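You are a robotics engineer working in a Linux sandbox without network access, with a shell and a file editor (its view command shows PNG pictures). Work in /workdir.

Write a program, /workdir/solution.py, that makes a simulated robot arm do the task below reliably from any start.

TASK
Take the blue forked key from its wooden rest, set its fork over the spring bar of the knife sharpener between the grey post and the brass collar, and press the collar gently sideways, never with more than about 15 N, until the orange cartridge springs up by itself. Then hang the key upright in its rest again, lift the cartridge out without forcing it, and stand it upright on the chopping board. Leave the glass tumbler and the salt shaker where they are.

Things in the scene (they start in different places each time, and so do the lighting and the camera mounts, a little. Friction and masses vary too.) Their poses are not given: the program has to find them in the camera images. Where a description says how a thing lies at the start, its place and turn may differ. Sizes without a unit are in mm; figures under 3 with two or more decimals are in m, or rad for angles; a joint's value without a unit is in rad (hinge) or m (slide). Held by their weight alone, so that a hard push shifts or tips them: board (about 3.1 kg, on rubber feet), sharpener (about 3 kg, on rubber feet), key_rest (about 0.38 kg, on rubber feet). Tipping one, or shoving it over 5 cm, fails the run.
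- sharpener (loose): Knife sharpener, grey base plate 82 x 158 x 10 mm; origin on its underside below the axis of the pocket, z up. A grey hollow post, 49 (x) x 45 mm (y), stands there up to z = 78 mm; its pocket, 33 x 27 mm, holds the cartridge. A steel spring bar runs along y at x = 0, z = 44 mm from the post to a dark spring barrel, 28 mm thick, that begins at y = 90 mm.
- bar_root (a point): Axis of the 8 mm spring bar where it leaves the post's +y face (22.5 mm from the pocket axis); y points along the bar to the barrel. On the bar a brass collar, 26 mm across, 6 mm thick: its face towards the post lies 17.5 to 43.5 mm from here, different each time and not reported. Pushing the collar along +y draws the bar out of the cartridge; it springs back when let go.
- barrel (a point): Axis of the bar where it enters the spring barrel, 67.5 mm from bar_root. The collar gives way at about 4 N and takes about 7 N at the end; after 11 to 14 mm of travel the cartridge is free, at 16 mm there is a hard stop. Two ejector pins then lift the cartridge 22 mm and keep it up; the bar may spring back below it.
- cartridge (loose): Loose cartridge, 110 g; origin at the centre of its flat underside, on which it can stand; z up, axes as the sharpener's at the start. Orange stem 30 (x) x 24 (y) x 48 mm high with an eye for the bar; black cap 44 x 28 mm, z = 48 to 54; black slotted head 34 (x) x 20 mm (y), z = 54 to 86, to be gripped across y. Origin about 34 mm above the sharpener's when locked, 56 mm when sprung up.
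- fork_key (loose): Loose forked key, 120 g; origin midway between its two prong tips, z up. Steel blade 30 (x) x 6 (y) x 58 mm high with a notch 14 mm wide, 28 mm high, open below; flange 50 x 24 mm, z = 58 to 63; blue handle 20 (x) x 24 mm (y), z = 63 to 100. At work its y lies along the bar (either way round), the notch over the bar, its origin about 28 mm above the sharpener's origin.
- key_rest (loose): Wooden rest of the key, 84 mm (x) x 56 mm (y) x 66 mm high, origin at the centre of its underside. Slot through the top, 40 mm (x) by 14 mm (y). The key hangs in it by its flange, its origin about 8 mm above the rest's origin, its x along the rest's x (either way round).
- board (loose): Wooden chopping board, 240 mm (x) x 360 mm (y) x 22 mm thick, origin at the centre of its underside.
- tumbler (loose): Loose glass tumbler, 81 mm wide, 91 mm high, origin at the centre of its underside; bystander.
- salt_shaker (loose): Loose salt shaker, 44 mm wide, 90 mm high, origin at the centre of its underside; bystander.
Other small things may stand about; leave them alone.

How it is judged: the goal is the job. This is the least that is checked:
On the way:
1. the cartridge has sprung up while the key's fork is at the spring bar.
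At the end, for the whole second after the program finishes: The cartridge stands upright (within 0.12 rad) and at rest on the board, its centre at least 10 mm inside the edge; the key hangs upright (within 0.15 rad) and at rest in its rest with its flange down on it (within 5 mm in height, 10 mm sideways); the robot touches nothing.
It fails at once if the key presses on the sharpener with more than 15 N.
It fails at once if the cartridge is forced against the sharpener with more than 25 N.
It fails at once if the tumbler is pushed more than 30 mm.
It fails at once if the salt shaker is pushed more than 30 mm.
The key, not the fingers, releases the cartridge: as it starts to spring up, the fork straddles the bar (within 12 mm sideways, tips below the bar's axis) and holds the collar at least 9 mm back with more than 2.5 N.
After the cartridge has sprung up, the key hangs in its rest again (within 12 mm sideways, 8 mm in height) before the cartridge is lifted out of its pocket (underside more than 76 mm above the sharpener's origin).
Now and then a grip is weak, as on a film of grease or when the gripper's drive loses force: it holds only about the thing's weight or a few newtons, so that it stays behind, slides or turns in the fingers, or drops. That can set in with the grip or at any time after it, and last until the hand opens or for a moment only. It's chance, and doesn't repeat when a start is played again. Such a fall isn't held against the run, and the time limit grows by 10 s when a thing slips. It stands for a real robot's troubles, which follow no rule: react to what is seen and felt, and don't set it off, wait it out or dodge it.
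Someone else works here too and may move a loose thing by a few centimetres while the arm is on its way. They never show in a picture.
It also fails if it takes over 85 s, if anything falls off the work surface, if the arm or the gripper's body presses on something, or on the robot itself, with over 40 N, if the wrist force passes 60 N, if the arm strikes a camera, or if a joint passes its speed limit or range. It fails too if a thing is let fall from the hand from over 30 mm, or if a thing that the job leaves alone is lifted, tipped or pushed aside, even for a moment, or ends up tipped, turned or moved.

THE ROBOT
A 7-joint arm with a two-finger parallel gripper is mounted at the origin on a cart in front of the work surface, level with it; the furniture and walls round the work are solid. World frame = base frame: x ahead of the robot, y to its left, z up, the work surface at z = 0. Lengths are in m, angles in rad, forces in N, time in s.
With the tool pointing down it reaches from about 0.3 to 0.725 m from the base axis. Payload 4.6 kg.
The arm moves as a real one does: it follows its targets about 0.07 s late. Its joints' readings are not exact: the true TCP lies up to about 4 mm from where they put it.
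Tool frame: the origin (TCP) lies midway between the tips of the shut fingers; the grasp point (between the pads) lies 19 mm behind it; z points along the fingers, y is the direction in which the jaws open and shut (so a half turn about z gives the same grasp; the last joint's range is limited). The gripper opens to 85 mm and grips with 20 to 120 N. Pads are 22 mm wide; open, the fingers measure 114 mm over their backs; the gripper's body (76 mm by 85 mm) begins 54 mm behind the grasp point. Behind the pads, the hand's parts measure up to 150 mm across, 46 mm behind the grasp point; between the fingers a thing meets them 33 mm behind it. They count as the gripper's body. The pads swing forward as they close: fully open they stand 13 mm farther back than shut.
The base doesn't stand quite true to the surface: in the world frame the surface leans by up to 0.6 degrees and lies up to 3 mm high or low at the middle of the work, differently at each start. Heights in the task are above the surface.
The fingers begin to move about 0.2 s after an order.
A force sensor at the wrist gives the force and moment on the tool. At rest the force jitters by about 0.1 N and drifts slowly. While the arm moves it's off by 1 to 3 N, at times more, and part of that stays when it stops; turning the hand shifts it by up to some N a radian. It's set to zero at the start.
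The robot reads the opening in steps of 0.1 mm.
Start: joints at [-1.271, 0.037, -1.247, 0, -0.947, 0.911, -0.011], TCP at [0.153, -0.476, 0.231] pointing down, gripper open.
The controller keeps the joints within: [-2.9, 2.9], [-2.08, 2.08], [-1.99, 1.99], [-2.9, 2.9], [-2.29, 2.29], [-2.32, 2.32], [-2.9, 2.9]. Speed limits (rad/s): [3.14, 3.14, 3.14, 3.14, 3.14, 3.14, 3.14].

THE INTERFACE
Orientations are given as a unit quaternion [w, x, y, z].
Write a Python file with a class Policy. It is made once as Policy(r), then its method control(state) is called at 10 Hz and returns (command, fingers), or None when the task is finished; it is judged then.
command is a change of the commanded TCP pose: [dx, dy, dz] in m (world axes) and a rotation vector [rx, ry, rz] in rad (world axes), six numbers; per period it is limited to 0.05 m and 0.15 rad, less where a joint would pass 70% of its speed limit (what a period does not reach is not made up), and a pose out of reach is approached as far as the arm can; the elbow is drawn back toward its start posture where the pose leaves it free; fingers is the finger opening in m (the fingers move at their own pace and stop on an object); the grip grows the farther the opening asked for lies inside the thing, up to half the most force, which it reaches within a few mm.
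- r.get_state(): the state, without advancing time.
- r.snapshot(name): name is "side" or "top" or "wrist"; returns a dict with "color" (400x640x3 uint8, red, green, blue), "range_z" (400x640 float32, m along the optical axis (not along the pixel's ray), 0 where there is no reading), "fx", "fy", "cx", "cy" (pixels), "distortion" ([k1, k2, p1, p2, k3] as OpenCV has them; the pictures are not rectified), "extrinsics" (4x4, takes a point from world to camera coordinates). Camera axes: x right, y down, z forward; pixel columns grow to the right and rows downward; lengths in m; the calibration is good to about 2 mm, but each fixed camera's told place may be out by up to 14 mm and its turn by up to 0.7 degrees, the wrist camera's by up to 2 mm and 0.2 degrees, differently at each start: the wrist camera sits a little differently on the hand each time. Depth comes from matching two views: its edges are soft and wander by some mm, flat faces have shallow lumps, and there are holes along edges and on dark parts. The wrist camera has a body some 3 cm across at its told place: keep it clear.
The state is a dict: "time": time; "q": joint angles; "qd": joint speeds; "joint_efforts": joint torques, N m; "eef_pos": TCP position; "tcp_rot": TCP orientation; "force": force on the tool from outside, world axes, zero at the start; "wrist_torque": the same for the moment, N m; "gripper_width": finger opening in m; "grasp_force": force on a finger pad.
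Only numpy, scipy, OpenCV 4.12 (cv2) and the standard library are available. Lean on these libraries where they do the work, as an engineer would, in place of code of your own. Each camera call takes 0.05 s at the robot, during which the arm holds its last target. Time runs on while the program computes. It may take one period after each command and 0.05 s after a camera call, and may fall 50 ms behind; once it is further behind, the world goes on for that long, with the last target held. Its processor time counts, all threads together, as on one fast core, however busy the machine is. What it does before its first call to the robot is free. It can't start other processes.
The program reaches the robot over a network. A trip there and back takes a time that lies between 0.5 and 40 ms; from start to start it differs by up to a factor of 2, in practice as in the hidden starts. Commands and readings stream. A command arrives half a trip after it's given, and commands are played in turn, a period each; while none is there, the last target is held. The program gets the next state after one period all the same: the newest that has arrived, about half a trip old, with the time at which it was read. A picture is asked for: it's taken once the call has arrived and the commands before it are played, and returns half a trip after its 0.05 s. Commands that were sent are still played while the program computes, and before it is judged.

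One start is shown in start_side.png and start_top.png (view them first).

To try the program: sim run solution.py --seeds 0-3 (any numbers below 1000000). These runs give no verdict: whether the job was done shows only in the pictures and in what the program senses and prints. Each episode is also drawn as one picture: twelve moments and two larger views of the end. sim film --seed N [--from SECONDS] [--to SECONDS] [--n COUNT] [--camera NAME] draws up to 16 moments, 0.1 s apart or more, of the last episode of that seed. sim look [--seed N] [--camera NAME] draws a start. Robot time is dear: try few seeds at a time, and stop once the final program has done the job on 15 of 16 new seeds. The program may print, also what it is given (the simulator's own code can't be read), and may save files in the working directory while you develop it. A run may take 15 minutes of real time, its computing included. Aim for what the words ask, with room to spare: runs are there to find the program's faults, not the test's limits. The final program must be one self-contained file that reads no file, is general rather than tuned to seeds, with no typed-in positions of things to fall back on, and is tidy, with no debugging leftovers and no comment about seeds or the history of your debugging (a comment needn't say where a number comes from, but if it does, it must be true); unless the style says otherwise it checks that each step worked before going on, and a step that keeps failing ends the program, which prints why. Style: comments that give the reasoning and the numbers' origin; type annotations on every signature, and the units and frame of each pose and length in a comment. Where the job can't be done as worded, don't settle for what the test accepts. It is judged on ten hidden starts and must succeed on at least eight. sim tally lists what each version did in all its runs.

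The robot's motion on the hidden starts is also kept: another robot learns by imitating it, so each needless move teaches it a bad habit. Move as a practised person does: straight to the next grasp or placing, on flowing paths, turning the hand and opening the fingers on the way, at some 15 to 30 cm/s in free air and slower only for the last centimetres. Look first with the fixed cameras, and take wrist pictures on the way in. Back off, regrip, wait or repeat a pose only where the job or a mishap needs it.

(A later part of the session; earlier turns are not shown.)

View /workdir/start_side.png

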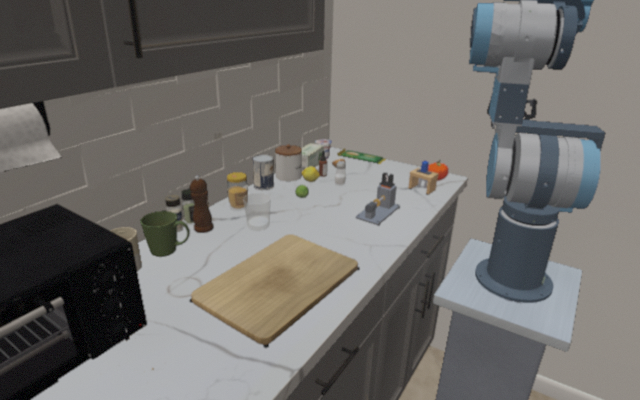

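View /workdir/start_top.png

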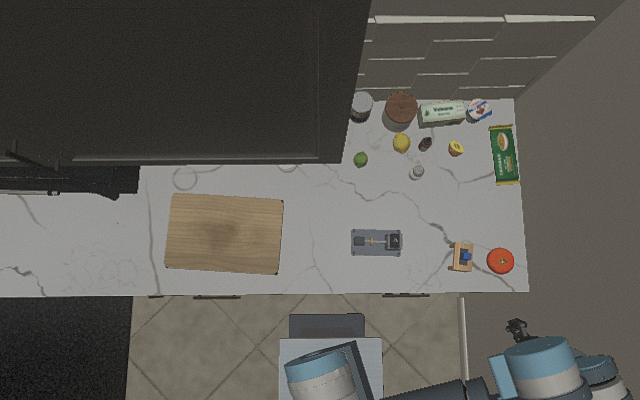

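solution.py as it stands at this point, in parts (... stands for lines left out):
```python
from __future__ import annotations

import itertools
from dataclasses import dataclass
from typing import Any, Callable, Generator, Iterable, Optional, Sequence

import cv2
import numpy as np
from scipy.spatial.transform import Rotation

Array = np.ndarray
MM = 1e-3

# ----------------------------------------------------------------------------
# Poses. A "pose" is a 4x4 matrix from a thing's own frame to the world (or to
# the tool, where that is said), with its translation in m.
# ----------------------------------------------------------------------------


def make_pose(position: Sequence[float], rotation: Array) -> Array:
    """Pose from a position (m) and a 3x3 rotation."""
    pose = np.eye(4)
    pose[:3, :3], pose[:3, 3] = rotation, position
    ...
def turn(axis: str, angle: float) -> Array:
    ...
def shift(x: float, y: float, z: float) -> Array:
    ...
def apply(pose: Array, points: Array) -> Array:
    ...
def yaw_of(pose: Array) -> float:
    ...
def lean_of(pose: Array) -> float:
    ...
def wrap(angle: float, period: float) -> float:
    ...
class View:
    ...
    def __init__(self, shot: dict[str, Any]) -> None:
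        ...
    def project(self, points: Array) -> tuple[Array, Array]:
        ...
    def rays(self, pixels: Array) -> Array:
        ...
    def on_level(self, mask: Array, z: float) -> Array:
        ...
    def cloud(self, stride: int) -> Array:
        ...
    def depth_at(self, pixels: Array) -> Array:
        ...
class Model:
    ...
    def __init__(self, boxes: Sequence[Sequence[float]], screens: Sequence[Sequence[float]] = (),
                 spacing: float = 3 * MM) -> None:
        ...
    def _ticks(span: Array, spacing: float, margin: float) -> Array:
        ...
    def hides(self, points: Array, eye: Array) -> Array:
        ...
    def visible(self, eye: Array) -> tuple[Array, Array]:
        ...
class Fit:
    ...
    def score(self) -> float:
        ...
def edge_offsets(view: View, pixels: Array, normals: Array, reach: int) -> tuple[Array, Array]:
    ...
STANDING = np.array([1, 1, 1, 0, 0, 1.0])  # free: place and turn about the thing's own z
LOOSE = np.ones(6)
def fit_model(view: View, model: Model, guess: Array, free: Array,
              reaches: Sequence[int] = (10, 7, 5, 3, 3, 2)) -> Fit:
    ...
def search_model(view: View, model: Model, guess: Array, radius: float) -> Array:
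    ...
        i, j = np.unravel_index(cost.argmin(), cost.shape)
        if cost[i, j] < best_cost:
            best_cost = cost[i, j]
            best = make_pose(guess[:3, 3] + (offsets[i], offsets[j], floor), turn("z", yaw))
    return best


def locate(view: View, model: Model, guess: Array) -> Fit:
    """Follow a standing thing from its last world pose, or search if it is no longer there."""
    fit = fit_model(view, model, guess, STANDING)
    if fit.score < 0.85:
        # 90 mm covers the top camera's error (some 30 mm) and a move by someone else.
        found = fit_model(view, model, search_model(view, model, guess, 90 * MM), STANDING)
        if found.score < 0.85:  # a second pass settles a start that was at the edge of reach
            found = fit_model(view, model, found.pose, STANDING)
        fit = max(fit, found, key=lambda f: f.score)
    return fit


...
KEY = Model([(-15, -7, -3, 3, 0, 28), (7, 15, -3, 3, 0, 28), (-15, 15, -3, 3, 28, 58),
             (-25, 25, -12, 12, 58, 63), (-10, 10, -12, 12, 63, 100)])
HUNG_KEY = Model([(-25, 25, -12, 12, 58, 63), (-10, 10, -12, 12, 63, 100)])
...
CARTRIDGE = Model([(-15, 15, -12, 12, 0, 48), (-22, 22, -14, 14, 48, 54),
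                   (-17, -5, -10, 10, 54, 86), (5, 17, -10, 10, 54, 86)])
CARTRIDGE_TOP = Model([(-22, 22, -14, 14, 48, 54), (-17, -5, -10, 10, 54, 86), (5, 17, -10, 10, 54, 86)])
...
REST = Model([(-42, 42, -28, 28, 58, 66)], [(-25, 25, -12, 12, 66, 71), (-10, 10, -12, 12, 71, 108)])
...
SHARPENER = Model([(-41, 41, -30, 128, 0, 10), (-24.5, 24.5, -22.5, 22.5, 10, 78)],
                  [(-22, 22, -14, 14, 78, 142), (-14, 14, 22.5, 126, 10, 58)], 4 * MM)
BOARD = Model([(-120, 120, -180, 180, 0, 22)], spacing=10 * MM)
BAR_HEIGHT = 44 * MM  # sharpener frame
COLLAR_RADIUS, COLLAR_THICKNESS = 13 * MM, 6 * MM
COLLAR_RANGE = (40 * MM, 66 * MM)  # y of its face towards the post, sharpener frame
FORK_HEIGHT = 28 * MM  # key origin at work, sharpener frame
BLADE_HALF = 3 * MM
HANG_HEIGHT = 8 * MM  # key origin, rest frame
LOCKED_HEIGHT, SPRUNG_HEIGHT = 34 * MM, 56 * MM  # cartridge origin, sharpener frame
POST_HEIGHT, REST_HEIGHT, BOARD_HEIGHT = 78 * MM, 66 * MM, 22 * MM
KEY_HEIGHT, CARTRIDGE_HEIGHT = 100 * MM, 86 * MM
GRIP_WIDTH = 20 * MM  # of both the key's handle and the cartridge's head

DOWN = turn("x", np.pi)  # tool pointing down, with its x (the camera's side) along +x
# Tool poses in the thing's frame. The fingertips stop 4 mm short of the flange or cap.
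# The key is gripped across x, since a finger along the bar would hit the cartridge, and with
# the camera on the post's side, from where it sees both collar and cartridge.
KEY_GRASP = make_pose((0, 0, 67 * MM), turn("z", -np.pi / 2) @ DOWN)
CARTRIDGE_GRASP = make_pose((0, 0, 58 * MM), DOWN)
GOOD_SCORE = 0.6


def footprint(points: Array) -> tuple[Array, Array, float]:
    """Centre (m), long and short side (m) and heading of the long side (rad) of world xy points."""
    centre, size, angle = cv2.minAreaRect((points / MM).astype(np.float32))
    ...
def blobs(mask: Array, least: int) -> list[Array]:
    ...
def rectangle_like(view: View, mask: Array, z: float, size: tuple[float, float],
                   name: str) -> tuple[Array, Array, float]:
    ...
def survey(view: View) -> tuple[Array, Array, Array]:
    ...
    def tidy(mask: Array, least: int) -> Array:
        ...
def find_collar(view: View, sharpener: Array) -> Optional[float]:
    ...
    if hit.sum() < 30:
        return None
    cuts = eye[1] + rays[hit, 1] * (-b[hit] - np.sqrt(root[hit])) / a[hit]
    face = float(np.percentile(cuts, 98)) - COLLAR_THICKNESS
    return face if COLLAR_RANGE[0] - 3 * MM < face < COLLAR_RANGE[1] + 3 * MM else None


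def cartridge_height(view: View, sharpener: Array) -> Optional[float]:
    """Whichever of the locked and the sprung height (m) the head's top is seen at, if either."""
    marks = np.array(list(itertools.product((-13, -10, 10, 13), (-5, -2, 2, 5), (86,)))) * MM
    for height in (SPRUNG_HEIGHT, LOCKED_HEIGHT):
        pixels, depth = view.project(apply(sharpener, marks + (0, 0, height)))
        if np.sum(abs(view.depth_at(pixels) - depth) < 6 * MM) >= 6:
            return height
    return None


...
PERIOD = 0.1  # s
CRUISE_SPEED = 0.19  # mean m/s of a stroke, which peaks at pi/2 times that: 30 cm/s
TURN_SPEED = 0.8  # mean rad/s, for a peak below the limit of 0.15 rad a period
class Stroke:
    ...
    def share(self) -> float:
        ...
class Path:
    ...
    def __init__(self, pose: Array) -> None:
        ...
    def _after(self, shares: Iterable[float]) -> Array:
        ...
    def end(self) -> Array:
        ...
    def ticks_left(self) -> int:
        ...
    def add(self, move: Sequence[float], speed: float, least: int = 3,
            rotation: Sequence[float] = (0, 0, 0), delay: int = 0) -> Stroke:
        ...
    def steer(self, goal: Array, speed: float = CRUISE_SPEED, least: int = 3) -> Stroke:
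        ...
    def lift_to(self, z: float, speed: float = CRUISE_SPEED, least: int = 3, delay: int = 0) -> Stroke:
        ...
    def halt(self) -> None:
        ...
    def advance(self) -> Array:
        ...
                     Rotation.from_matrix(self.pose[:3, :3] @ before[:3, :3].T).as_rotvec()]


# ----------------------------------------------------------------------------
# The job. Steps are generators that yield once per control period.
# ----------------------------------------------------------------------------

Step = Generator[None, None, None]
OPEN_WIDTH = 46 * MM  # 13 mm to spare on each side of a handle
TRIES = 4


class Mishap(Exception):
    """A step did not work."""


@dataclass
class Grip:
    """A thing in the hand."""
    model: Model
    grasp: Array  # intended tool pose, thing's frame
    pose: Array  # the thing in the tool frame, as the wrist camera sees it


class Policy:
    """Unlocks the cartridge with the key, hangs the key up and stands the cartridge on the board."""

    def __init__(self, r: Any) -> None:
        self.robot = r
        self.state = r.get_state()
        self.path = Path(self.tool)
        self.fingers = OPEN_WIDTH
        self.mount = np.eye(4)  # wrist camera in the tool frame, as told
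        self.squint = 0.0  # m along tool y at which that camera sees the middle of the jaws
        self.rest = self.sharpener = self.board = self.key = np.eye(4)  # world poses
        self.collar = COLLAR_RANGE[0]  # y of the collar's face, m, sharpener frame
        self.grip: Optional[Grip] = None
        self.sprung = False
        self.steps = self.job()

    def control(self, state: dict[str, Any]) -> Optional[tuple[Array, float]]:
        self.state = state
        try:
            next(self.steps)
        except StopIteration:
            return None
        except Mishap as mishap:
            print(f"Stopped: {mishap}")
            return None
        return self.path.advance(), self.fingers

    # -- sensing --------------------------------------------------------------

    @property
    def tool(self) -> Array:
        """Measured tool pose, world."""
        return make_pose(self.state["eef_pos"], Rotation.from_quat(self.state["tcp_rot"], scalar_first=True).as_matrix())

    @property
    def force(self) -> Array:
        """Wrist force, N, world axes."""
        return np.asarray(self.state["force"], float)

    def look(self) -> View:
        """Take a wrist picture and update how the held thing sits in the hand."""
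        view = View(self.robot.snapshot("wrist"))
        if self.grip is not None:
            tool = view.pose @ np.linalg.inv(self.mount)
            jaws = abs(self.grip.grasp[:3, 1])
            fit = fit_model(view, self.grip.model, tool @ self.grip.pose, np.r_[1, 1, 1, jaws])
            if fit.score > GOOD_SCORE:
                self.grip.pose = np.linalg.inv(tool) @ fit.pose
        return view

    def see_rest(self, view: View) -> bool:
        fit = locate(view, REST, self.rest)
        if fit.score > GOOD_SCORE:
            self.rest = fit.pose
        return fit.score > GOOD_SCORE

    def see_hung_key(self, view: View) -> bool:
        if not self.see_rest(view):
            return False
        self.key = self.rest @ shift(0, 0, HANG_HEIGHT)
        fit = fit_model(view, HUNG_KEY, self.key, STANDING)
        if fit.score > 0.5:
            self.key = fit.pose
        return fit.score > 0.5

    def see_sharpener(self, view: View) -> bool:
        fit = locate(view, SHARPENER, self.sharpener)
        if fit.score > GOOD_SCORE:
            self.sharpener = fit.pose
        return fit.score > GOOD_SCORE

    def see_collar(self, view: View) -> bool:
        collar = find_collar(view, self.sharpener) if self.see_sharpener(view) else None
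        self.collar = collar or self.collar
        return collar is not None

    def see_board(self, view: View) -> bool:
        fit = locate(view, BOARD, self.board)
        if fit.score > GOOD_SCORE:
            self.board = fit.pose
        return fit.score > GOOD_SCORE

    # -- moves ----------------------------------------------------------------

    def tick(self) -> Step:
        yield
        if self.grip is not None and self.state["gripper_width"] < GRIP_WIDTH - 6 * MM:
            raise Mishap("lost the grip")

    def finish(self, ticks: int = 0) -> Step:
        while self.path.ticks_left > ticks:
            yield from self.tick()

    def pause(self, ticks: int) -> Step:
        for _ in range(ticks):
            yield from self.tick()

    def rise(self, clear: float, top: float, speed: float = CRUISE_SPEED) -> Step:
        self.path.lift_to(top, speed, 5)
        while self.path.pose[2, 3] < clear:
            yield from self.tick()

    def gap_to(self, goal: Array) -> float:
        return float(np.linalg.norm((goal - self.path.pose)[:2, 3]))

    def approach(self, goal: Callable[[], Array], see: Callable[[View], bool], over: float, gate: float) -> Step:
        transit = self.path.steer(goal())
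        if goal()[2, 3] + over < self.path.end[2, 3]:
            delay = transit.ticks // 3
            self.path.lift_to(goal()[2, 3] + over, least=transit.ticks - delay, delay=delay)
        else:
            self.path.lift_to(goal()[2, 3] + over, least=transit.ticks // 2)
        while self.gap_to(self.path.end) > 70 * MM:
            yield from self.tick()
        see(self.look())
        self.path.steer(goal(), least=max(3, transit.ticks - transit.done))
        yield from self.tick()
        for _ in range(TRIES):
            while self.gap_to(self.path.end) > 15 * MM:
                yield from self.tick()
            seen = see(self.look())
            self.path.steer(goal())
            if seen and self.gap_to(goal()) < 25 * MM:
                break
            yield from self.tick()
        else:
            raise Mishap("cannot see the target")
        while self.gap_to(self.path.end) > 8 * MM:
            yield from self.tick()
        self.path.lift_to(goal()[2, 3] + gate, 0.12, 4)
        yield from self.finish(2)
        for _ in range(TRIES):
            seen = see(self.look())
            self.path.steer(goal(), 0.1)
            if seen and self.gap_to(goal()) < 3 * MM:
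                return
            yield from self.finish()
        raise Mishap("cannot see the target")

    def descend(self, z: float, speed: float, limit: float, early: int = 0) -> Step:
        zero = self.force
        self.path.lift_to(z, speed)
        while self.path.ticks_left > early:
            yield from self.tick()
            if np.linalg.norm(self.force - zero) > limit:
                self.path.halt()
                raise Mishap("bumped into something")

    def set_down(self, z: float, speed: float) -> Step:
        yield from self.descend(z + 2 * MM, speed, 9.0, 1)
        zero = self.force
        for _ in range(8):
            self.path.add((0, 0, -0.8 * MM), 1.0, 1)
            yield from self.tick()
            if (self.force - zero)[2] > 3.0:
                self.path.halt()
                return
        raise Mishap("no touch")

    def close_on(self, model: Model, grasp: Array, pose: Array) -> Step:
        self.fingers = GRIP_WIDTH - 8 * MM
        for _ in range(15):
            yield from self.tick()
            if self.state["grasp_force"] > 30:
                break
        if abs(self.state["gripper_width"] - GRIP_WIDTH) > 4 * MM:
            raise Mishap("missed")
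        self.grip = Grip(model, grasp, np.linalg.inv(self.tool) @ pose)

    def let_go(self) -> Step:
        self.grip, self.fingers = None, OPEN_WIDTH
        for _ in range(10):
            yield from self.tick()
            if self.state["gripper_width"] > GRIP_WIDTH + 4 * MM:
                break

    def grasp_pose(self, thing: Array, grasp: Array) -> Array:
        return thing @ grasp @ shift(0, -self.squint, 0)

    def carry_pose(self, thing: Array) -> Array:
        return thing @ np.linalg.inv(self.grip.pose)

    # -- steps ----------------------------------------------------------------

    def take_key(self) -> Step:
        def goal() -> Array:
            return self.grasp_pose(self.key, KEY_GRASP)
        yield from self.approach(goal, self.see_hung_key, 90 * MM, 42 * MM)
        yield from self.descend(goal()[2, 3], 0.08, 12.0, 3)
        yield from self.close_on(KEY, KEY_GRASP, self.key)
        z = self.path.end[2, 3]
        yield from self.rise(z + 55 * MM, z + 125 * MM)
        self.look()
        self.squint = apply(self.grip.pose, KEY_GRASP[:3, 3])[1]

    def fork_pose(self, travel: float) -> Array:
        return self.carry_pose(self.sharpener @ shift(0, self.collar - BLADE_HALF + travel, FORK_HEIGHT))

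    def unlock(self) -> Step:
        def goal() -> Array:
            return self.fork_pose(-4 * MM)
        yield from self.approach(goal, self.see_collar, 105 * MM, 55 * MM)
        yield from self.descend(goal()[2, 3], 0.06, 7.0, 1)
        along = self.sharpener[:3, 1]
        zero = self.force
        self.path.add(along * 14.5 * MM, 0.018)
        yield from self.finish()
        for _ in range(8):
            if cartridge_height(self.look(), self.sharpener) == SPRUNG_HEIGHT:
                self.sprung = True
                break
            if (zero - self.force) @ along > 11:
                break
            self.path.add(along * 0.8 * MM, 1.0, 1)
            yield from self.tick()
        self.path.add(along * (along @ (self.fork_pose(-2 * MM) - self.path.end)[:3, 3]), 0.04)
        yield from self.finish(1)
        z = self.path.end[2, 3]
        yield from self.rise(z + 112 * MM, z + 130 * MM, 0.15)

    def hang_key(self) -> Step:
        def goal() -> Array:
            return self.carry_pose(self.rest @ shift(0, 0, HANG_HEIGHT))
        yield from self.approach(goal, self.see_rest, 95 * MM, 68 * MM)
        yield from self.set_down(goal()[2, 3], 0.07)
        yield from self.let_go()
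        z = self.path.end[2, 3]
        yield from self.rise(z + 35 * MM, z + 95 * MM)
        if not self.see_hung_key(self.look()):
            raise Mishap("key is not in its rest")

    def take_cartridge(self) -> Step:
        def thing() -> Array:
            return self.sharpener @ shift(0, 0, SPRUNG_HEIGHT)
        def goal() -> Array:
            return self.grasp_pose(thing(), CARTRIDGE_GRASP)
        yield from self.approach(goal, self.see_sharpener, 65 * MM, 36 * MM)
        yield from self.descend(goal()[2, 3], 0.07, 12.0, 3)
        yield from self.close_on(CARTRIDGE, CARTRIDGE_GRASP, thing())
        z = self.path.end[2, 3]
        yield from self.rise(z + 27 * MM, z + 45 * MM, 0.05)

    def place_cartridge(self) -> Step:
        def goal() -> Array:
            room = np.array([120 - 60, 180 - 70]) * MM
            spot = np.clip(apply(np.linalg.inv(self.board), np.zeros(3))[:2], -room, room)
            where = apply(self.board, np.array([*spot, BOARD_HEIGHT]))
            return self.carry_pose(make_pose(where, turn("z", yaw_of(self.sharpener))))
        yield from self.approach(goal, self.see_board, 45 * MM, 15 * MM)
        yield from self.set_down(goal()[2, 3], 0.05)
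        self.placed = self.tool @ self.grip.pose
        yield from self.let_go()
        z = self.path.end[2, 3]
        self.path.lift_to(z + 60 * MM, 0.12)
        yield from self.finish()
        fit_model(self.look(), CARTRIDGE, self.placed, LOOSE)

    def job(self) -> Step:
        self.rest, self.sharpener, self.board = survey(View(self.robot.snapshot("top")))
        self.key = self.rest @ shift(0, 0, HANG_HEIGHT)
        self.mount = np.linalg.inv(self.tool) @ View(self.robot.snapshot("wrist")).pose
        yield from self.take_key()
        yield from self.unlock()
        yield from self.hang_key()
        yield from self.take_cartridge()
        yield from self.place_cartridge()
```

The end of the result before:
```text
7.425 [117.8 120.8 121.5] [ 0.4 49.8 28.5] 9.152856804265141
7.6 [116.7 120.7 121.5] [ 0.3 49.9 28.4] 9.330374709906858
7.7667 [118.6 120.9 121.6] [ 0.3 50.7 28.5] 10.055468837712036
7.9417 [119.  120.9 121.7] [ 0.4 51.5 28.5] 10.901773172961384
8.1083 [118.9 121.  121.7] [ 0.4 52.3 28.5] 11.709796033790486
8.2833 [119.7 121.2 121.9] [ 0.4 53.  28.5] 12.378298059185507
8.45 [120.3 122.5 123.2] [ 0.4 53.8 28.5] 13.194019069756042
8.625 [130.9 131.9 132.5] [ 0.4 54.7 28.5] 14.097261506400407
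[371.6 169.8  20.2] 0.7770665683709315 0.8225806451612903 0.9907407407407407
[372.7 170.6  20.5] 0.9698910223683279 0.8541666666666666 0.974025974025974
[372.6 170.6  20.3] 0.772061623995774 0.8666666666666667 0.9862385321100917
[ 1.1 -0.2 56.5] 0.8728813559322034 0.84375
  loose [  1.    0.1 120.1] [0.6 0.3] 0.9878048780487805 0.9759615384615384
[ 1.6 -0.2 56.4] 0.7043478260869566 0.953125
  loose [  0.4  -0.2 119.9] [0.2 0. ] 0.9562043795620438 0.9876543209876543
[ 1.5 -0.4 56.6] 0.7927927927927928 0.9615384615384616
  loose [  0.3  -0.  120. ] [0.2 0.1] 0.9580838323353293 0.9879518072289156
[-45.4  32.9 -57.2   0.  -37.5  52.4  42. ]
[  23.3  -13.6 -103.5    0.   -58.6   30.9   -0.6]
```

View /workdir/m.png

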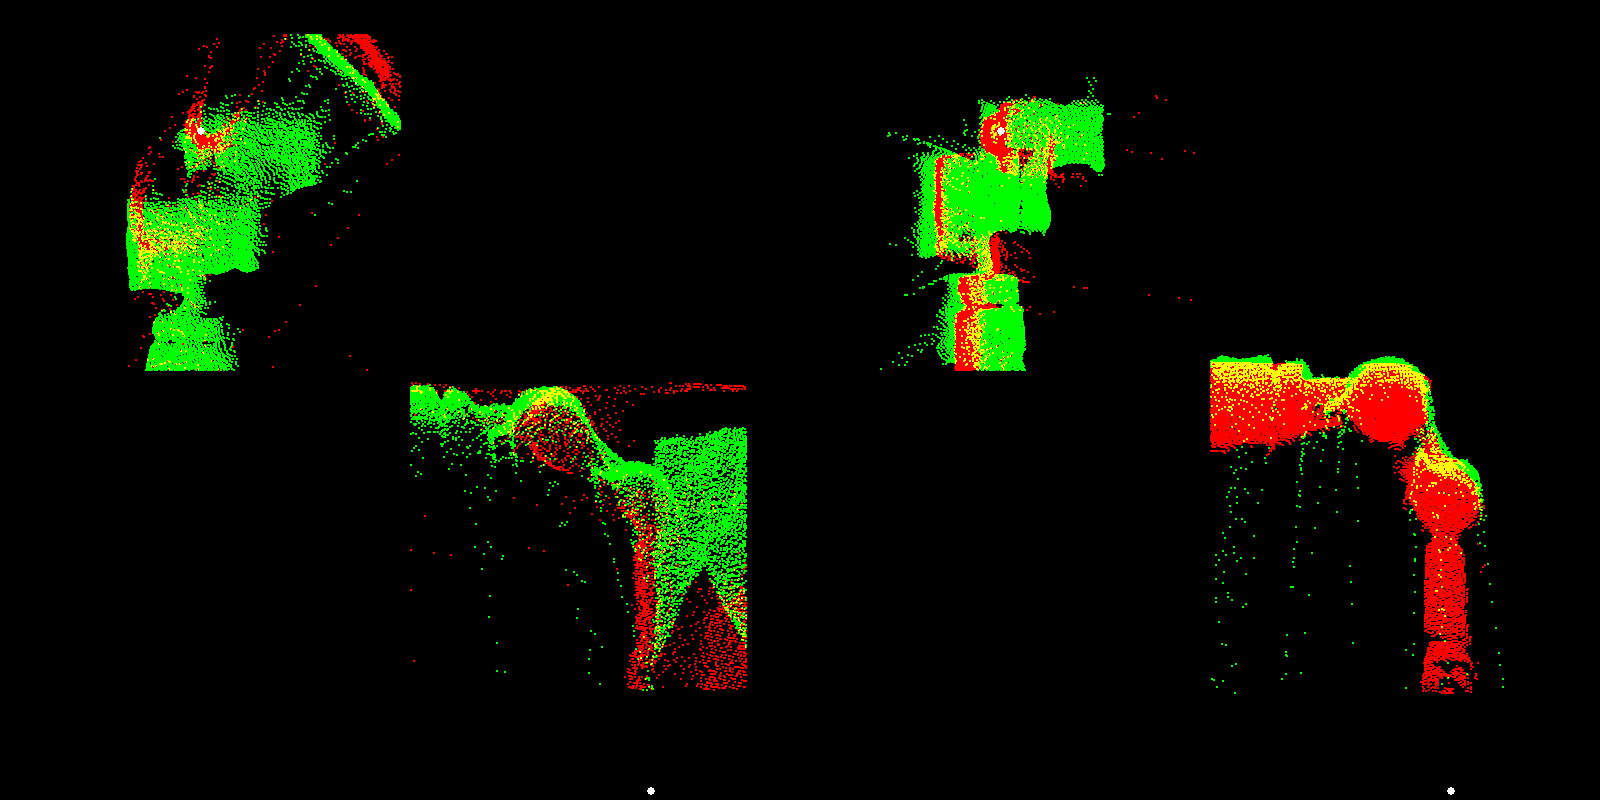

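```bash
cd /workdir; for s in $(seq 8 31); do sim look --seed $s --camera top; done | awk '{print $2}' > l.txt; python3 -c "
import cv2,numpy as np
im=[cv2.resize(cv2.imread(f.strip())[110:310,110:550],None,fx=1.1,fy=1.1) for f in open('l.txt')]
for i,m in enumerate(im): cv2.putText(m,str(i+8),(5,20),0,.7,(0,255,255),2)
cv2.imwrite('m.png',np.vstack([np.hstack(im[i:i+4]) for i in range(0,24,4)]))"
```

View /workdir/m.png

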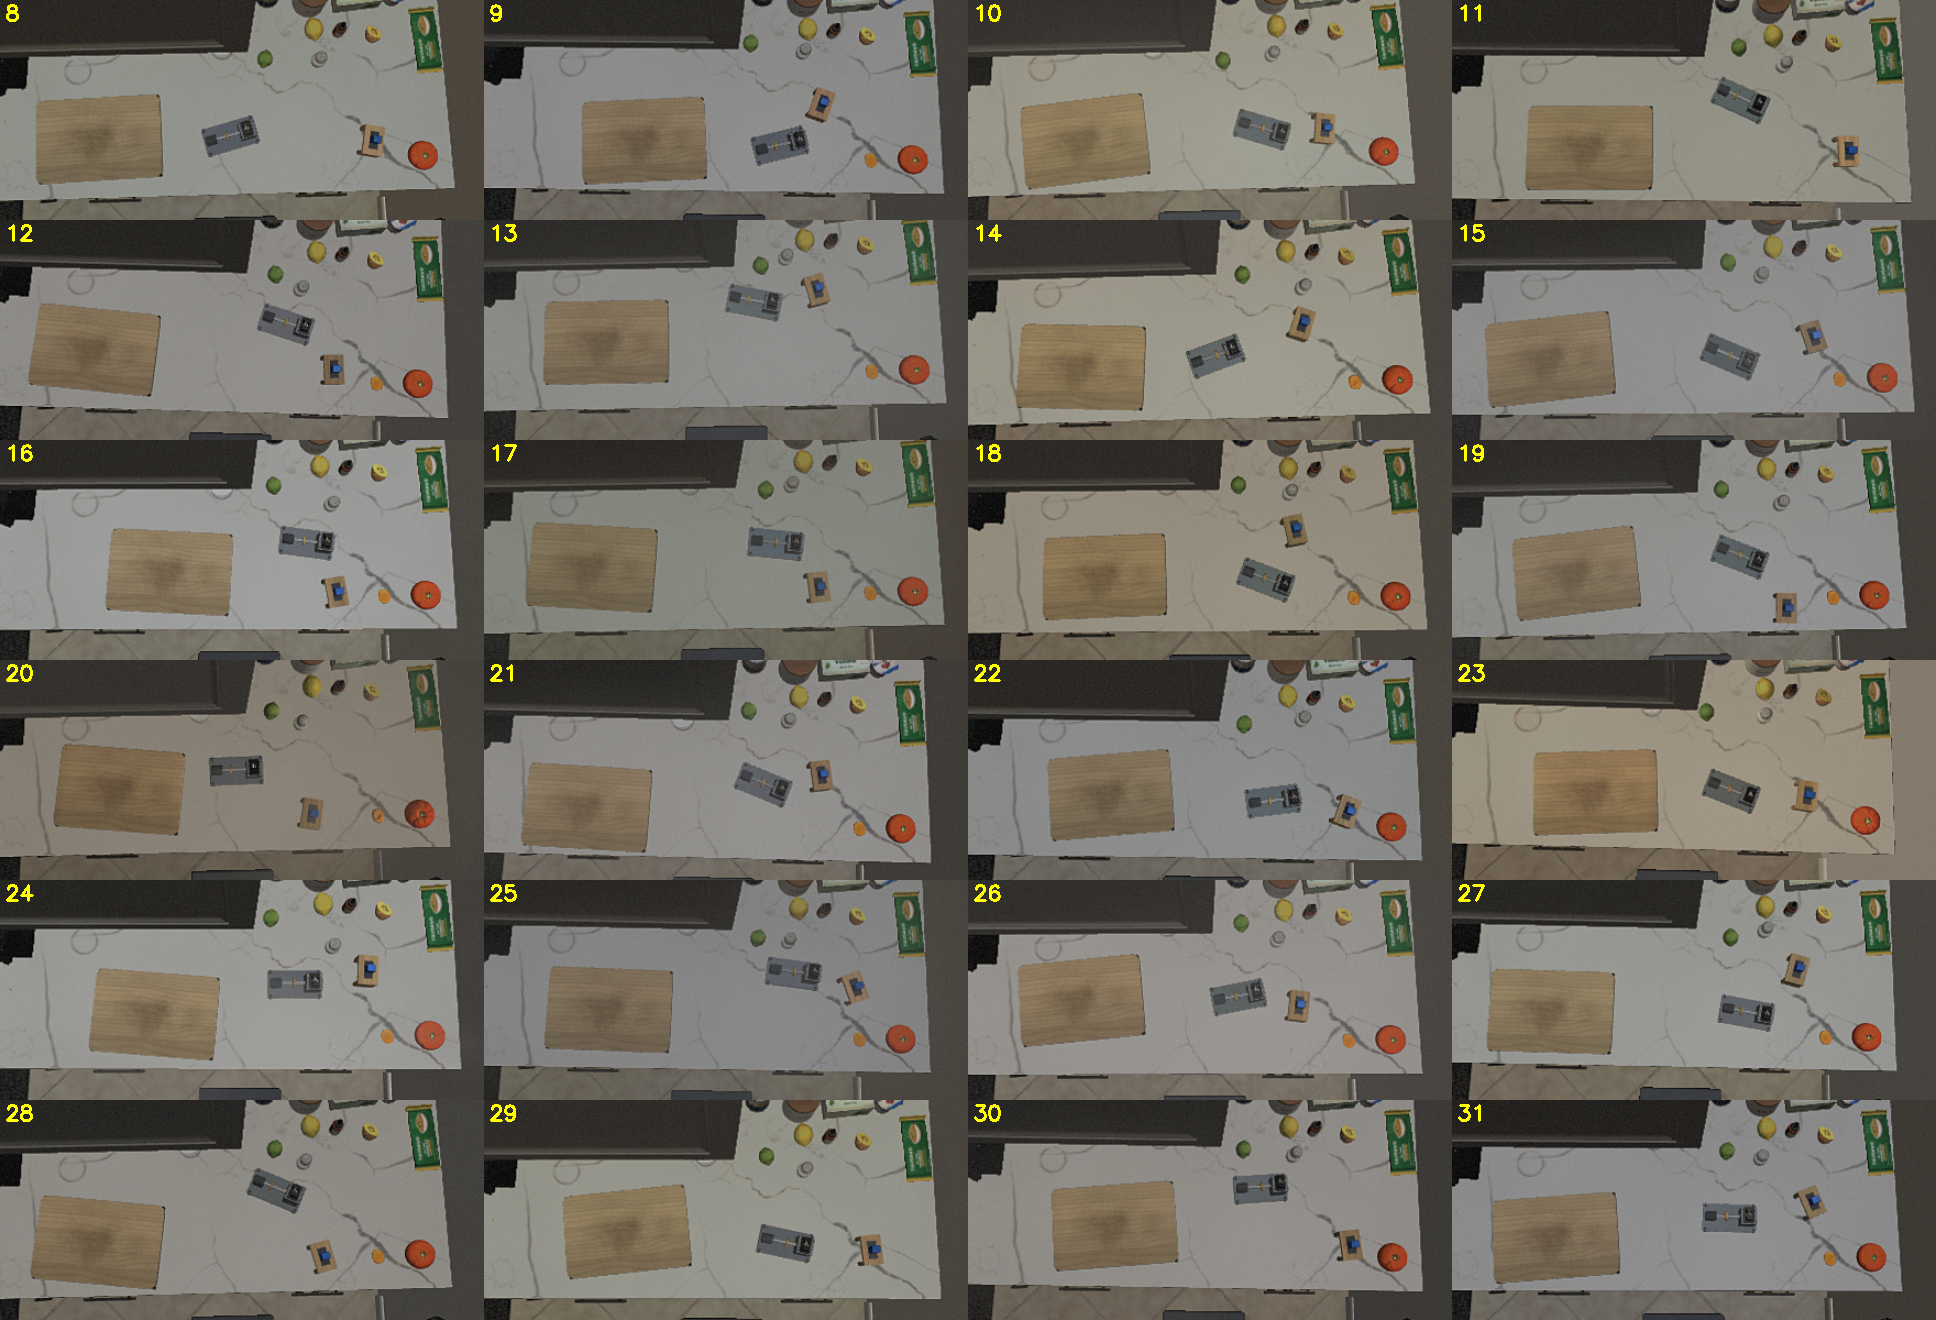

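```bash
cd /workdir; python3 - <<'E'
s=open('solution.py').read()
a=s.index("def cartridge_height("); b=s.index("# ----------------------------------------------------------------------------\n# Motion")
s=s[:a]+'''def cartridge_rise(view: View, sharpener: Array) -> float:
    """How far (m) the cartridge's head stands above its locked height."""
    points = apply(np.linalg.inv(sharpener), view.cloud(3).reshape(-1, 3))
    rise = points[:, 2] - LOCKED_HEIGHT - CARTRIDGE_HEIGHT
    head = (abs(points[:, 0]) < 17 * MM) & (abs(points[:, 1]) < 8 * MM) & (rise > -10 * MM) & (rise < 28 * MM)
    return float(np.percentile(rise[head], 80)) if head.sum() > 15 else 0.0


def find_overhang(view: View) -> Array:
    """World xy (m) of the near right corner of the wall cabinet, which hangs at the wrist's height."""
    points = view.cloud(3).reshape(-1, 3)
    x, y, z = points.T
    front = points[(x > 0.45) & (x < 0.75) & (abs(y) < 0.4) & (z > 0.55) & (z < 0.9), :2]
    return np.percentile(front, 0.3, axis=0) if len(front) > 50 else np.full(2, np.inf)


def wrist_room(places: Array, corner: Array) -> Array:
    """Room (m) between the wrist's housings and the cabinet, for tool places (n, 2; world, m)."""
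    # Outer corners of the housings, (outward, leftward) of the tool axis, measured with the top camera.
    housing = np.array([(0.045, 0.025), (0.045, -0.03), (0.045, -0.08), (0.045, -0.135), (-0.03, 0.095)])
    outward = places / np.linalg.norm(places, axis=1, keepdims=True)
    axes = np.stack([outward, outward[:, ::-1] * (-1, 1)], axis=1)
    return (corner - places[:, None] - housing @ axes).max(2).min(1)


'''+s[b:]
s=s.replace('''def locate(view: View, model: Model, guess: Array) -> Fit:''','''def locate(view: View, model: Model, guess: Array, free: Array = STANDING) -> Fit:''')
s=s.replace("fit = fit_model(view, model, guess, STANDING)\n    if fit.score < 0.85","fit = fit_model(view, model, guess, free)\n    if fit.score < 0.85")
s=s.replace("90 * MM), STANDING)","90 * MM), free)").replace("found.pose, STANDING)","found.pose, free)")
s=s.replace("stop 4 mm short","stop 5 mm short").replace("(0, 0, 67 * MM)","(0, 0, 68 * MM)").replace("(0, 0, 58 * MM)","(0, 0, 59 * MM)")
s=s[:s.index("Step = Generator")]+'''Step = Generator[None, None, None]
Goal = Callable[[], Array]  # a tool pose (world), worked out afresh from what was last seen
Sight = Callable[[View], bool]  # updates poses from a picture; says whether it could

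OPEN_WIDTH = 46 * MM  # 13 mm to spare on each side of a handle
WRIST_MARGIN = 30 * MM  # to the cabinet; about the top camera's error
TRIES = 4


class Mishap(Exception):
    """A step did not work; the message says why."""


@dataclass
class Grip:
    """A thing in the hand."""
    model: Model
    grasp: Array  # intended tool pose, thing's frame
    pose: Array  # the thing in the tool frame, as the wrist camera sees it
    slipped: bool = False


class Policy:
    """Unlocks the cartridge with the key, hangs the key up and stands the cartridge on the board."""

    def __init__(self, r: Any) -> None:
        self.robot = r
        self.state = r.get_state()
        self.path = Path(self.tool)
        self.fingers = OPEN_WIDTH
        self.mount = np.eye(4)  # wrist camera in the tool frame, as told
        self.squint = 0.0  # m along tool y at which that camera sees the middle of the jaws
        self.rest = self.sharpener = self.board = self.key = self.cartridge = np.eye(4)  # world poses
        self.collar = COLLAR_RANGE[0]  # y of the collar's face, m, sharpener frame
        self.overhang = np.full(2, np.inf)  # corner of the wall cabinet, world xy, m
        self.grip: Optional[Grip] = None
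        self.astray: Optional[Model] = None  # a thing that left the hand and is not accounted for
        self.sprung = self.placed = False
        self.steps = self.job()

    def control(self, state: dict[str, Any]) -> Optional[tuple[Array, float]]:
        """One period: a change of the tool pose (m, rad; world axes) and the finger opening (m)."""
        self.state = state
        try:
            next(self.steps)
        except StopIteration:
            return None
        except Mishap as mishap:
            print(f"Stopped: {mishap}")
            return None
        return self.path.advance(), self.fingers

    # -- Sensing --------------------------------------------------------------

    @property
    def tool(self) -> Array:
        """Measured tool pose, world."""
        rotation = Rotation.from_quat(self.state["tcp_rot"], scalar_first=True)
        return make_pose(self.state["eef_pos"], rotation.as_matrix())

    @property
    def force(self) -> Array:
        """Wrist force, N, world axes. Its zero wanders, so only short-term changes count."""
        return np.asarray(self.state["force"], float)

    def look(self) -> View:
        """Take a wrist picture, and see in it how a held thing sits in the hand."""
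        view = View(self.robot.snapshot("wrist"))
        if self.grip is not None:
            self.see_grip(view, self.grip)
        return view

    def see_grip(self, view: View, grip: Grip) -> None:
        """Update the held thing's pose in the tool frame and note a slip."""
        tool = view.pose @ np.linalg.inv(self.mount)
        free = np.r_[1, 1, 1, abs(grip.grasp[:3, 1]).round()]  # flat pads let it turn about the jaws' axis only
        best = fit_model(view, grip.model, tool @ grip.pose, free)
        if best.score < 0.75:
            for slide, swing in itertools.product((0, 8 * MM, 16 * MM, 24 * MM), (0, -0.2, 0.2, -0.45, 0.45)):
                guess = tool @ make_pose((0, self.squint, slide), turn("y", swing)) @ np.linalg.inv(grip.grasp)
                best = max(best, fit_model(view, grip.model, guess, free), key=lambda f: f.score)
                if best.score > 0.75:
                    break
        if best.score < 0.5:
            grip.slipped = True
            raise Mishap("the thing in the hand cannot be made out")
        grip.pose = np.linalg.inv(tool) @ best.pose
        offset = grip.pose @ grip.grasp  # the intended grasp in the actual one
        self.squint = float(offset[1, 3])  # the jaws centre what they hold
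        grip.slipped |= abs(offset[2, 3]) > 4 * MM or lean_of(offset) > 0.05

    def see_rest(self, view: View) -> bool:
        fit = locate(view, REST, self.rest)
        if fit.score > GOOD_SCORE:
            self.rest = fit.pose
        return fit.score > GOOD_SCORE

    def see_hung_key(self, view: View) -> bool:
        """The key has some play in its slot, so it is fitted by itself."""
        if not self.see_rest(view):
            return False
        self.key = self.rest @ shift(0, 0, HANG_HEIGHT)
        fit = fit_model(view, HUNG_KEY, self.key, STANDING)
        if fit.score < GOOD_SCORE:
            fit = fit_model(view, HUNG_KEY, fit.pose, STANDING)
        if fit.score < 0.45 or abs((fit.pose - self.key)[2, 3]) > 3 * MM:
            return False
        self.key = fit.pose
        return True

    def see_sharpener(self, view: View) -> bool:
        fit = locate(view, SHARPENER, self.sharpener)
        if fit.score > GOOD_SCORE:
            self.sharpener = fit.pose
        return fit.score > GOOD_SCORE

    def see_collar(self, view: View) -> bool:
        collar = find_collar(view, self.sharpener) if self.see_sharpener(view) else None
        self.collar = collar or self.collar
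        return collar is not None

    def see_sprung_cartridge(self, view: View) -> bool:
        """Gripping it where it stands in its pocket's play puts no side load on the pocket."""
        if not self.see_sharpener(view):
            return False
        self.cartridge = self.sharpener @ shift(0, 0, SPRUNG_HEIGHT)
        fit = fit_model(view, CARTRIDGE_TOP, self.cartridge, np.array([1, 1, 1, 0, 0, 0.0]), (5, 3, 3, 2))
        if fit.score < 0.4 or np.linalg.norm((fit.pose - self.cartridge)[:3, 3]) > 5 * MM:
            return False
        self.cartridge = fit.pose
        return True

    def see_board(self, view: View) -> bool:
        fit = locate(view, BOARD, self.board, LOOSE)  # over its size the surface's lean matters
        if fit.score > GOOD_SCORE:
            self.board = fit.pose
        return fit.score > GOOD_SCORE

    def grasp_pose(self, thing: Array, grasp: Array) -> Array:
        """Tool pose (world) for a grasp (thing's frame) on a thing seen by the wrist camera."""
        return thing @ grasp @ shift(0, -self.squint, 0)

    def carry_pose(self, thing: Array) -> Array:
        """Tool pose (world) that brings the held thing to a world pose."""
        return thing @ np.linalg.inv(self.grip.pose)

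    # -- Moves ----------------------------------------------------------------

    def tick(self, zero: Optional[Array] = None, limit: float = np.inf) -> Step:
        """Let a period pass, watching the grip and the force (N) against a zero."""
        before = self.force
        yield
        if self.grip is not None and self.state["gripper_width"] < GRIP_WIDTH - 6 * MM:
            self.astray, self.grip = self.grip.model, None
            raise Mishap("the thing slid out of the fingers")
        if zero is not None and np.linalg.norm(self.force - zero) > limit:
            raise Mishap("something is in the way")
        if self.path.ticks_left and np.linalg.norm(self.force - before) > 25.0:
            raise Mishap("the hand bumped into something")

    def finish(self, early: int = 0, limit: float = np.inf) -> Step:
        """Follow the path until `early` periods before its end, unless the force changes by `limit` N."""
        zero = self.force
        while self.path.ticks_left > early:
            yield from self.tick(zero, limit)

    def close_in(self, gap: float) -> Step:
        """Follow the path until it is within `gap` (m, level) of its end."""
        while np.linalg.norm((self.path.end - self.path.pose)[:2, 3]) > gap:
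            yield from self.tick()

    def rise(self, clear: float, top: float, speed: float = CRUISE_SPEED, limit: float = np.inf) -> Step:
        """Start rising by `top` (m) and return once risen by `clear` (m), so the next move joins on."""
        z, zero = self.path.end[2, 3], self.force
        self.path.lift_to(z + top, speed, 5)
        while self.path.pose[2, 3] < z + clear:
            yield from self.tick(zero, limit)

    def set_out(self, goal: Array) -> Stroke:
        """Start the level move to a tool pose (world), bowed towards the robot if the cabinet is near."""
        start = self.path.end[:2, 3]
        transit = self.path.steer(goal)
        phase = np.linspace(0, np.pi, 21)[:, None]
        line = start + (goal[:2, 3] - start) * (0.5 - 0.5 * np.cos(phase))
        wanted = min(WRIST_MARGIN, wrist_room(line[[0, -1]], self.overhang).min() - 3 * MM)
        for bow in np.arange(0, 0.15, 0.01):
            if wrist_room(line - bow * np.sin(phase) ** 2 * (1, 0), self.overhang).min() > wanted:
                break
        if bow > 0:
            half = transit.ticks // 2
            self.path.add((-bow, 0, 0), CRUISE_SPEED, half)
            self.path.add((bow, 0, 0), CRUISE_SPEED, half, delay=half)
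        return transit

    def travel(self, goal: Goal, see: Sight, name: str, above: float, glide: float) -> Step:
        """Move to `above` (m) over the goal, sinking only in the last `glide` (m), and look on the way."""
        transit = self.set_out(goal())
        z = goal()[2, 3] + above
        if z > self.path.end[2, 3]:
            self.path.lift_to(z, least=5)
        else:
            share = max(0.0, 1 - glide / max(np.linalg.norm(transit.shift), MM))
            delay = int(transit.ticks * np.arccos(1 - 2 * share) / np.pi)  # inverse of the easing
            self.path.lift_to(z, 0.12, transit.ticks - delay, delay=delay)
        for gap in (55 * MM, 12 * MM, MM, MM):
            yield from self.close_in(gap)
            seen = see(self.look())
            self.path.steer(goal(), least=max(3, transit.ticks - transit.done))
            yield from self.tick()
            if seen:
                return
        raise Mishap(f"the wrist camera does not show the {name}")

    def line_up(self, goal: Goal, see: Sight, name: str, above: float, room: float = np.inf) -> Step:
        """Take the last look while slowing down `above` (m) the goal, where there is `room` (m) to correct."""
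        yield from self.close_in(12 * MM)
        if abs(goal()[2, 3] + above - self.path.end[2, 3]) > 3 * MM:
            self.path.lift_to(goal()[2, 3] + above, 0.12)
        for _ in range(TRIES):
            yield from self.finish(2, 12.0)
            seen = see(self.look())
            error = np.linalg.norm((goal() - self.path.end)[:2, 3])
            if error > room:
                raise Mishap(f"the {name} is no longer where it was")
            self.path.steer(goal(), 0.1)
            if seen and error < 3 * MM and self.path.ticks_left <= 3:
                return
            yield from self.tick()
        raise Mishap(f"cannot line up with the {name}")

    def grasp(self, goal: Array, model: Model, grasp: Array) -> Step:
        """Go down to a tool pose (world) and close on a thing, with `grasp` in the thing's frame."""
        self.path.lift_to(goal[2, 3], 0.08)
        yield from self.finish(2, 12.0)  # the fingers start 0.2 s after the order
        self.fingers = GRIP_WIDTH - 8 * MM  # well inside the thing, for the full grip
        widths = [np.inf] * 4  # the fingers cannot have arrived before then
        while len(widths) < 18 and self.state["grasp_force"] < 30.0:
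            yield from self.tick()
            widths.append(self.state["gripper_width"])
            if widths[-1] < GRIP_WIDTH + 4 * MM and abs(widths[-1] - widths[-3]) < 0.3 * MM:
                break
        if abs(self.state["gripper_width"] - GRIP_WIDTH) > 4 * MM:
            raise Mishap("the fingers did not close on the thing")
        self.grip = Grip(model, grasp, shift(0, self.squint, 0) @ np.linalg.inv(grasp))

    def set_down(self, goal: Goal, speed: float) -> Step:
        """Lower the held thing to the goal, feel for its seat, and let go."""
        self.path.lift_to(goal()[2, 3] + 1.5 * MM, speed, 6)
        yield from self.finish(0, 9.0)
        zero = self.force
        for _ in range(9):
            self.path.add((0, 0, -0.5 * MM), 1.0, 1)  # contact is stiff: some 25 N a mm (measured)
            yield from self.tick()
            if (self.force - zero)[2] > 2.5:
                self.path.add((0, 0, 0.5 * MM), 1.0, 1)  # takes back the step still under way
                break
        else:  # a weak grip gives way without a felt touch
            self.look()
            if self.path.end[2, 3] - goal()[2, 3] > 2 * MM:
                raise Mishap("the thing does not reach its seat")
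        yield from self.let_go()

    def let_go(self) -> Step:
        """Open the fingers until they are clear of the thing."""
        if self.grip is not None:
            self.astray, self.grip = self.grip.model, None
        self.fingers = OPEN_WIDTH
        for _ in range(10):
            yield from self.tick()
            if self.state["gripper_width"] > GRIP_WIDTH + 4 * MM:
                return
        raise Mishap("the fingers do not open")

    # -- Steps ----------------------------------------------------------------

    def take_key(self) -> Step:
        def goal() -> Array:
            return self.grasp_pose(self.key, KEY_GRASP)

        above = 44 * MM  # fingertips 12 mm over the handle
        yield from self.travel(goal, self.see_hung_key, "key", above, 0.2)
        yield from self.line_up(goal, self.see_hung_key, "key", above)
        yield from self.grasp(goal(), KEY, KEY_GRASP)
        yield from self.rise(50 * MM, 125 * MM, 0.16)
        self.look()

    def unlock(self) -> Step:
        """Set the fork over the bar, press the collar until the cartridge is up, and withdraw."""
        def fork(travel: float = -4 * MM) -> Array:
            return self.carry_pose(self.sharpener @ shift(0, self.collar - BLADE_HALF + travel, FORK_HEIGHT))

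        yield from self.travel(fork, self.see_collar, "collar", 105 * MM, 0.0)  # tips 13 mm over the cartridge
        yield from self.line_up(fork, self.see_collar, "collar", 57 * MM, 8 * MM)  # tips 7 mm over the post
        if self.grip.slipped:
            raise Mishap("the key slipped in the fingers")
        self.path.lift_to(fork()[2, 3], 0.06)
        yield from self.finish(2, 7.0)
        along, start, zero = self.sharpener[:3, 1], self.path.end, self.force
        # Arm and pads yield about 1.2 mm (measured), so this gives the 14 mm that free the cartridge.
        self.path.add(along * (4 + 15.2) * MM, 0.018)
        while self.path.ticks_left and (zero - self.force) @ along < 10.0:
            yield from self.tick()
        self.path.halt()
        for _ in range(8):
            yield from self.tick()
            rise = cartridge_rise(self.look(), self.sharpener)
            self.sprung = rise > SPRUNG_HEIGHT - LOCKED_HEIGHT - 4 * MM
            if self.sprung or (self.grip.slipped and rise < 3 * MM):
                break
            if rise < 3 * MM and (zero - self.force) @ along < 9.0:
                self.path.add(along * 0.5 * MM, 1.0, 1)
        # Ease the collar back. A key that has turned in the fingers has less far to go.
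        contact = apply(self.path.end @ self.grip.pose, np.array([0, 0, BAR_HEIGHT - FORK_HEIGHT]))
        pressed = apply(np.linalg.inv(self.sharpener), contact)[1] + BLADE_HALF - self.collar
        self.path.add(-along * max(pressed + 2 * MM, 0.0), 0.04)
        yield from self.finish(1)
        yield from self.leave_sharpener()
        if not self.sprung:
            self.grip.slipped = True  # a fresh grip before the next try
            raise Mishap("the cartridge did not spring up")

    def leave_sharpener(self) -> Step:
        """Lift the key until its tips clear the sprung cartridge."""
        tips = (self.path.end @ self.grip.pose)[2, 3] - self.sharpener[2, 3]
        short = SPRUNG_HEIGHT + CARTRIDGE_HEIGHT - tips
        if short > -10 * MM:
            yield from self.rise(short - 4 * MM, short + 15 * MM, 0.16)

    def hang_key(self) -> Step:
        def goal() -> Array:
            return self.carry_pose(self.rest @ shift(0, 0, HANG_HEIGHT))

        above = 68 * MM  # tips 10 mm over the slot
        yield from self.travel(goal, self.see_rest, "key rest", above, 70 * MM)
        yield from self.line_up(goal, self.see_rest, "key rest", above)
        yield from self.set_down(goal, 0.07)
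        yield from self.rise(30 * MM, 90 * MM if self.sprung else 50 * MM, 0.16)
        if not self.see_hung_key(self.look()):
            raise Mishap("the key does not hang in its rest")
        self.astray = None

    def take_cartridge(self) -> Step:
        def goal() -> Array:
            return self.grasp_pose(self.cartridge, CARTRIDGE_GRASP)

        self.cartridge = self.sharpener @ shift(0, 0, SPRUNG_HEIGHT)
        above = 40 * MM  # fingertips 13 mm over the head
        yield from self.travel(goal, self.see_sprung_cartridge, "cartridge", above, 40 * MM)
        yield from self.line_up(goal, self.see_sprung_cartridge, "cartridge", above)
        yield from self.grasp(goal(), CARTRIDGE, CARTRIDGE_GRASP)
        # The stem is 22 mm deep in the pocket: slow until it is out, and stop if it binds.
        yield from self.rise(25 * MM, 42 * MM, 0.05, 12.0)

    def spot(self) -> Array:
        """World pose for the cartridge: on the near corner of the board, well inside its edges."""
        base = apply(np.linalg.inv(self.board), np.zeros(3))[:2]
        for margin in (65 * MM, 55 * MM, 45 * MM, 35 * MM):  # less only to keep the wrist off the cabinet
            room = BOARD.boxes[0, :2, 1] - margin
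            place = apply(self.board, np.array([*np.clip(base, -room, room), BOARD_HEIGHT]))
            if wrist_room(place[None, :2], self.overhang)[0] > WRIST_MARGIN:
                break
        return make_pose(place, turn("z", yaw_of(self.cartridge)))

    def place_cartridge(self) -> Step:
        def goal() -> Array:
            return self.carry_pose(self.spot())

        above = 20 * MM
        yield from self.travel(goal, self.see_board, "board", above, 80 * MM)
        yield from self.line_up(goal, self.see_board, "board", above)
        yield from self.set_down(goal, 0.05)
        yield from self.rise(38 * MM, 45 * MM, 0.1)
        fit = fit_model(self.look(), CARTRIDGE, self.spot(), LOOSE)
        if fit.score < 0.5 or lean_of(fit.pose) > 0.08:
            raise Mishap("the cartridge does not stand on the board")
        self.astray, self.placed = None, True
        yield from self.finish()

    def find_stray(self) -> Step:
        yield from self.let_go()
        self.path.lift_to(0.2)
        yield from self.finish()
        view = self.look()
        if not (self.see_hung_key if self.astray is KEY else self.see_sprung_cartridge)(view):
            raise Mishap("not found")
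        self.astray = None

    def back_off(self) -> Step:
        """After a mishap, rise clear of everything."""
        self.path.halt()
        if self.grip is None:
            yield from self.let_go()
        lowest = self.path.end if self.grip is None else self.path.end @ self.grip.pose
        self.path.add((0, 0, max(0.155 - lowest[2, 3], 0.0)), 0.12)
        yield from self.finish(1)

    def next_step(self) -> Callable[[], Step]:
        """What is to be done now, given what is in the hand and what has been done."""
        if self.grip is None:
            if self.astray is not None:
                return self.find_stray
            return self.take_cartridge if self.sprung else self.take_key
        if self.grip.model is CARTRIDGE:
            return self.place_cartridge
        # A grip that has slipped cannot press the collar: hang the key up and take it afresh.
        return self.hang_key if self.sprung or self.grip.slipped else self.unlock

    def job(self) -> Step:
        top = View(self.robot.snapshot("top"))
        self.mount = np.linalg.inv(self.tool) @ View(self.robot.snapshot("wrist")).pose
        self.rest, self.sharpener, self.board = survey(top)
        self.overhang = find_overhang(top)
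        self.key = self.rest @ shift(0, 0, HANG_HEIGHT)
        failures: Counter[str] = Counter()
        shaken = False
        while not self.placed:
            step = self.back_off if shaken else self.next_step()
            try:
                yield from step()
                shaken = False
            except Mishap as mishap:
                failures[step.__name__] += 1
                if failures[step.__name__] == TRIES:
                    raise Mishap(f"{step.__name__} failed {TRIES} times; last: {mishap}") from mishap
                print(f"{self.state['time']:.1f} s, {step.__name__}: {mishap}")
                shaken = True
'''
s=s.replace("import itertools\n","import itertools\nfrom collections import Counter\n")
open('solution.py','w').write(s)
E
cat >> hook.py <<'E'
_c0=Policy.control
def _c1(s,st):
    out=_c0(s,st)
    if out is None:
        L=s.log; ph={}
        for a,b in zip(L,L[1:]):
            k='/'.join(b['stack'].split('/')[:1]); ph.setdefault(k,[]).append(b)
        print('placed',s.placed,'squint %.1f collar %.1f'%(s.squint*1e3,s.collar*1e3),'overhang',s.overhang*1e3,'room %.0f'%(1e3*wrist_room(np.array([l['eef_pos'][:2] for l in L]),s.overhang).min()),'pics',len(s.pics)-3)
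        print({k:(round(len(v)*.1,1),round(float(max(np.linalg.norm(l['force']-v[0]['force']) for l in v)),1)) for k,v in ph.items()})
        w=[(round(l['time'],1),round(l['grasp_force'])) for l in L if l['grip'] is not None and l['grasp_force']<45]
        if w: print('WEAK',w[0],w[-1],len(w))
    return out
Policy.control=_c1
E
cat solution.py hook.py > dev.py; sim run dev.py --seeds 4,6,9,13
```

```text
seed 4: ran (20.12 s)
  peaks (forces smoothed over 0.04 s; joint_speed as a share of its limit): {'wrist_N': 12.96, 'joint_speed': 0.3}
  printed:
    data/run_2190341_1757.pk
    placed True squint -2.2 collar 48.7 overhang [575.3  -6.2] room 11 pics 18
    {'take_key': (2.8, 13.5), 'unlock': (4.8, 6.7), 'hang_key': (3.4, 5.7), 'take_cartridge': (2.8, 3.6), 'place_cartridge': (3.3, 14.2), '': (0.1, 0.0)}
seed 6: ran (28.24 s, 0.17 s of it while the program computed)
  peaks (forces smoothed over 0.04 s; joint_speed as a share of its limit): {'wrist_N': 11.52, 'joint_speed': 0.28}
  printed:
    3.5 s, unlock: the thing slid out of the fingers
    data/run_2190797_1758.pk
    placed True squint -1.6 collar 43.2 overhang [583.6 -18.6] room 13 pics 28
    {'take_key': (6.0, 12.0), 'unlock': (5.2, 8.2), 'back_off': (0.6, 3.1), 'find_stray': (0.4, 1.1), 'hang_key': (5.8, 12.4), 'take_cartridge': (2.8, 6.3), 'place_cartridge': (3.8, 12.3), '': (0.1, 0.0)}
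    WEAK (3.4, 8) (3.4, 8) 1
seed 9: ran (23.77 s, 0.14 s of it while the program computed)
  peaks (forces smoothed over 0.04 s; joint_speed as a share of its limit): {'wrist_N': 12.93, 'joint_speed': 0.38}; upsets: ['board was moved 22 mm at 18.1 s']
  printed:
    18.8 s, place_cartridge: the wrist camera does not show the board
    data/run_2190461_1759.pk
    placed True squint -1.3 collar 62.5 overhang [597.3  -6.2] room 108 pics 23
    {'take_key': (3.4, 13.1), 'unlock': (4.3, 5.8), 'hang_key': (3.2, 11.9), 'take_cartridge': (4.1, 6.1), 'place_cartridge': (4.3, 9.4), 'back_off': (0.9, 1.6), '': (0.1, 0.0)}
seed 13: ran (27.19 s)
  peaks (forces smoothed over 0.04 s; joint_speed as a share of its limit): {'wrist_N': 9.9, 'joint_speed': 0.4}; upsets: ['board was moved 32 mm at 23.3 s']
  printed:
    5.7 s, unlock: the key slipped in the fingers
    data/run_2190459_1760.pk
    placed True squint -1.2 collar 64.9 overhang [596.2  -7.2] room 11 pics 27
    {'take_key': (5.2, 10.0), 'unlock': (5.6, 6.5), 'back_off': (0.4, 2.1), 'hang_key': (6.0, 11.4), 'take_cartridge': (2.6, 5.0), 'place_cartridge': (3.6, 8.1), '': (0.1, 0.0)}
seed 4 drawn, picture: /workdir/pics/film_15_4.png
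seed 6 drawn, picture: /workdir/pics/film_15_6.png
seed 9 drawn, picture: /workdir/pics/film_15_9.png
seed 13 drawn, picture: /workdir/pics/film_15_13.png
4 run
```

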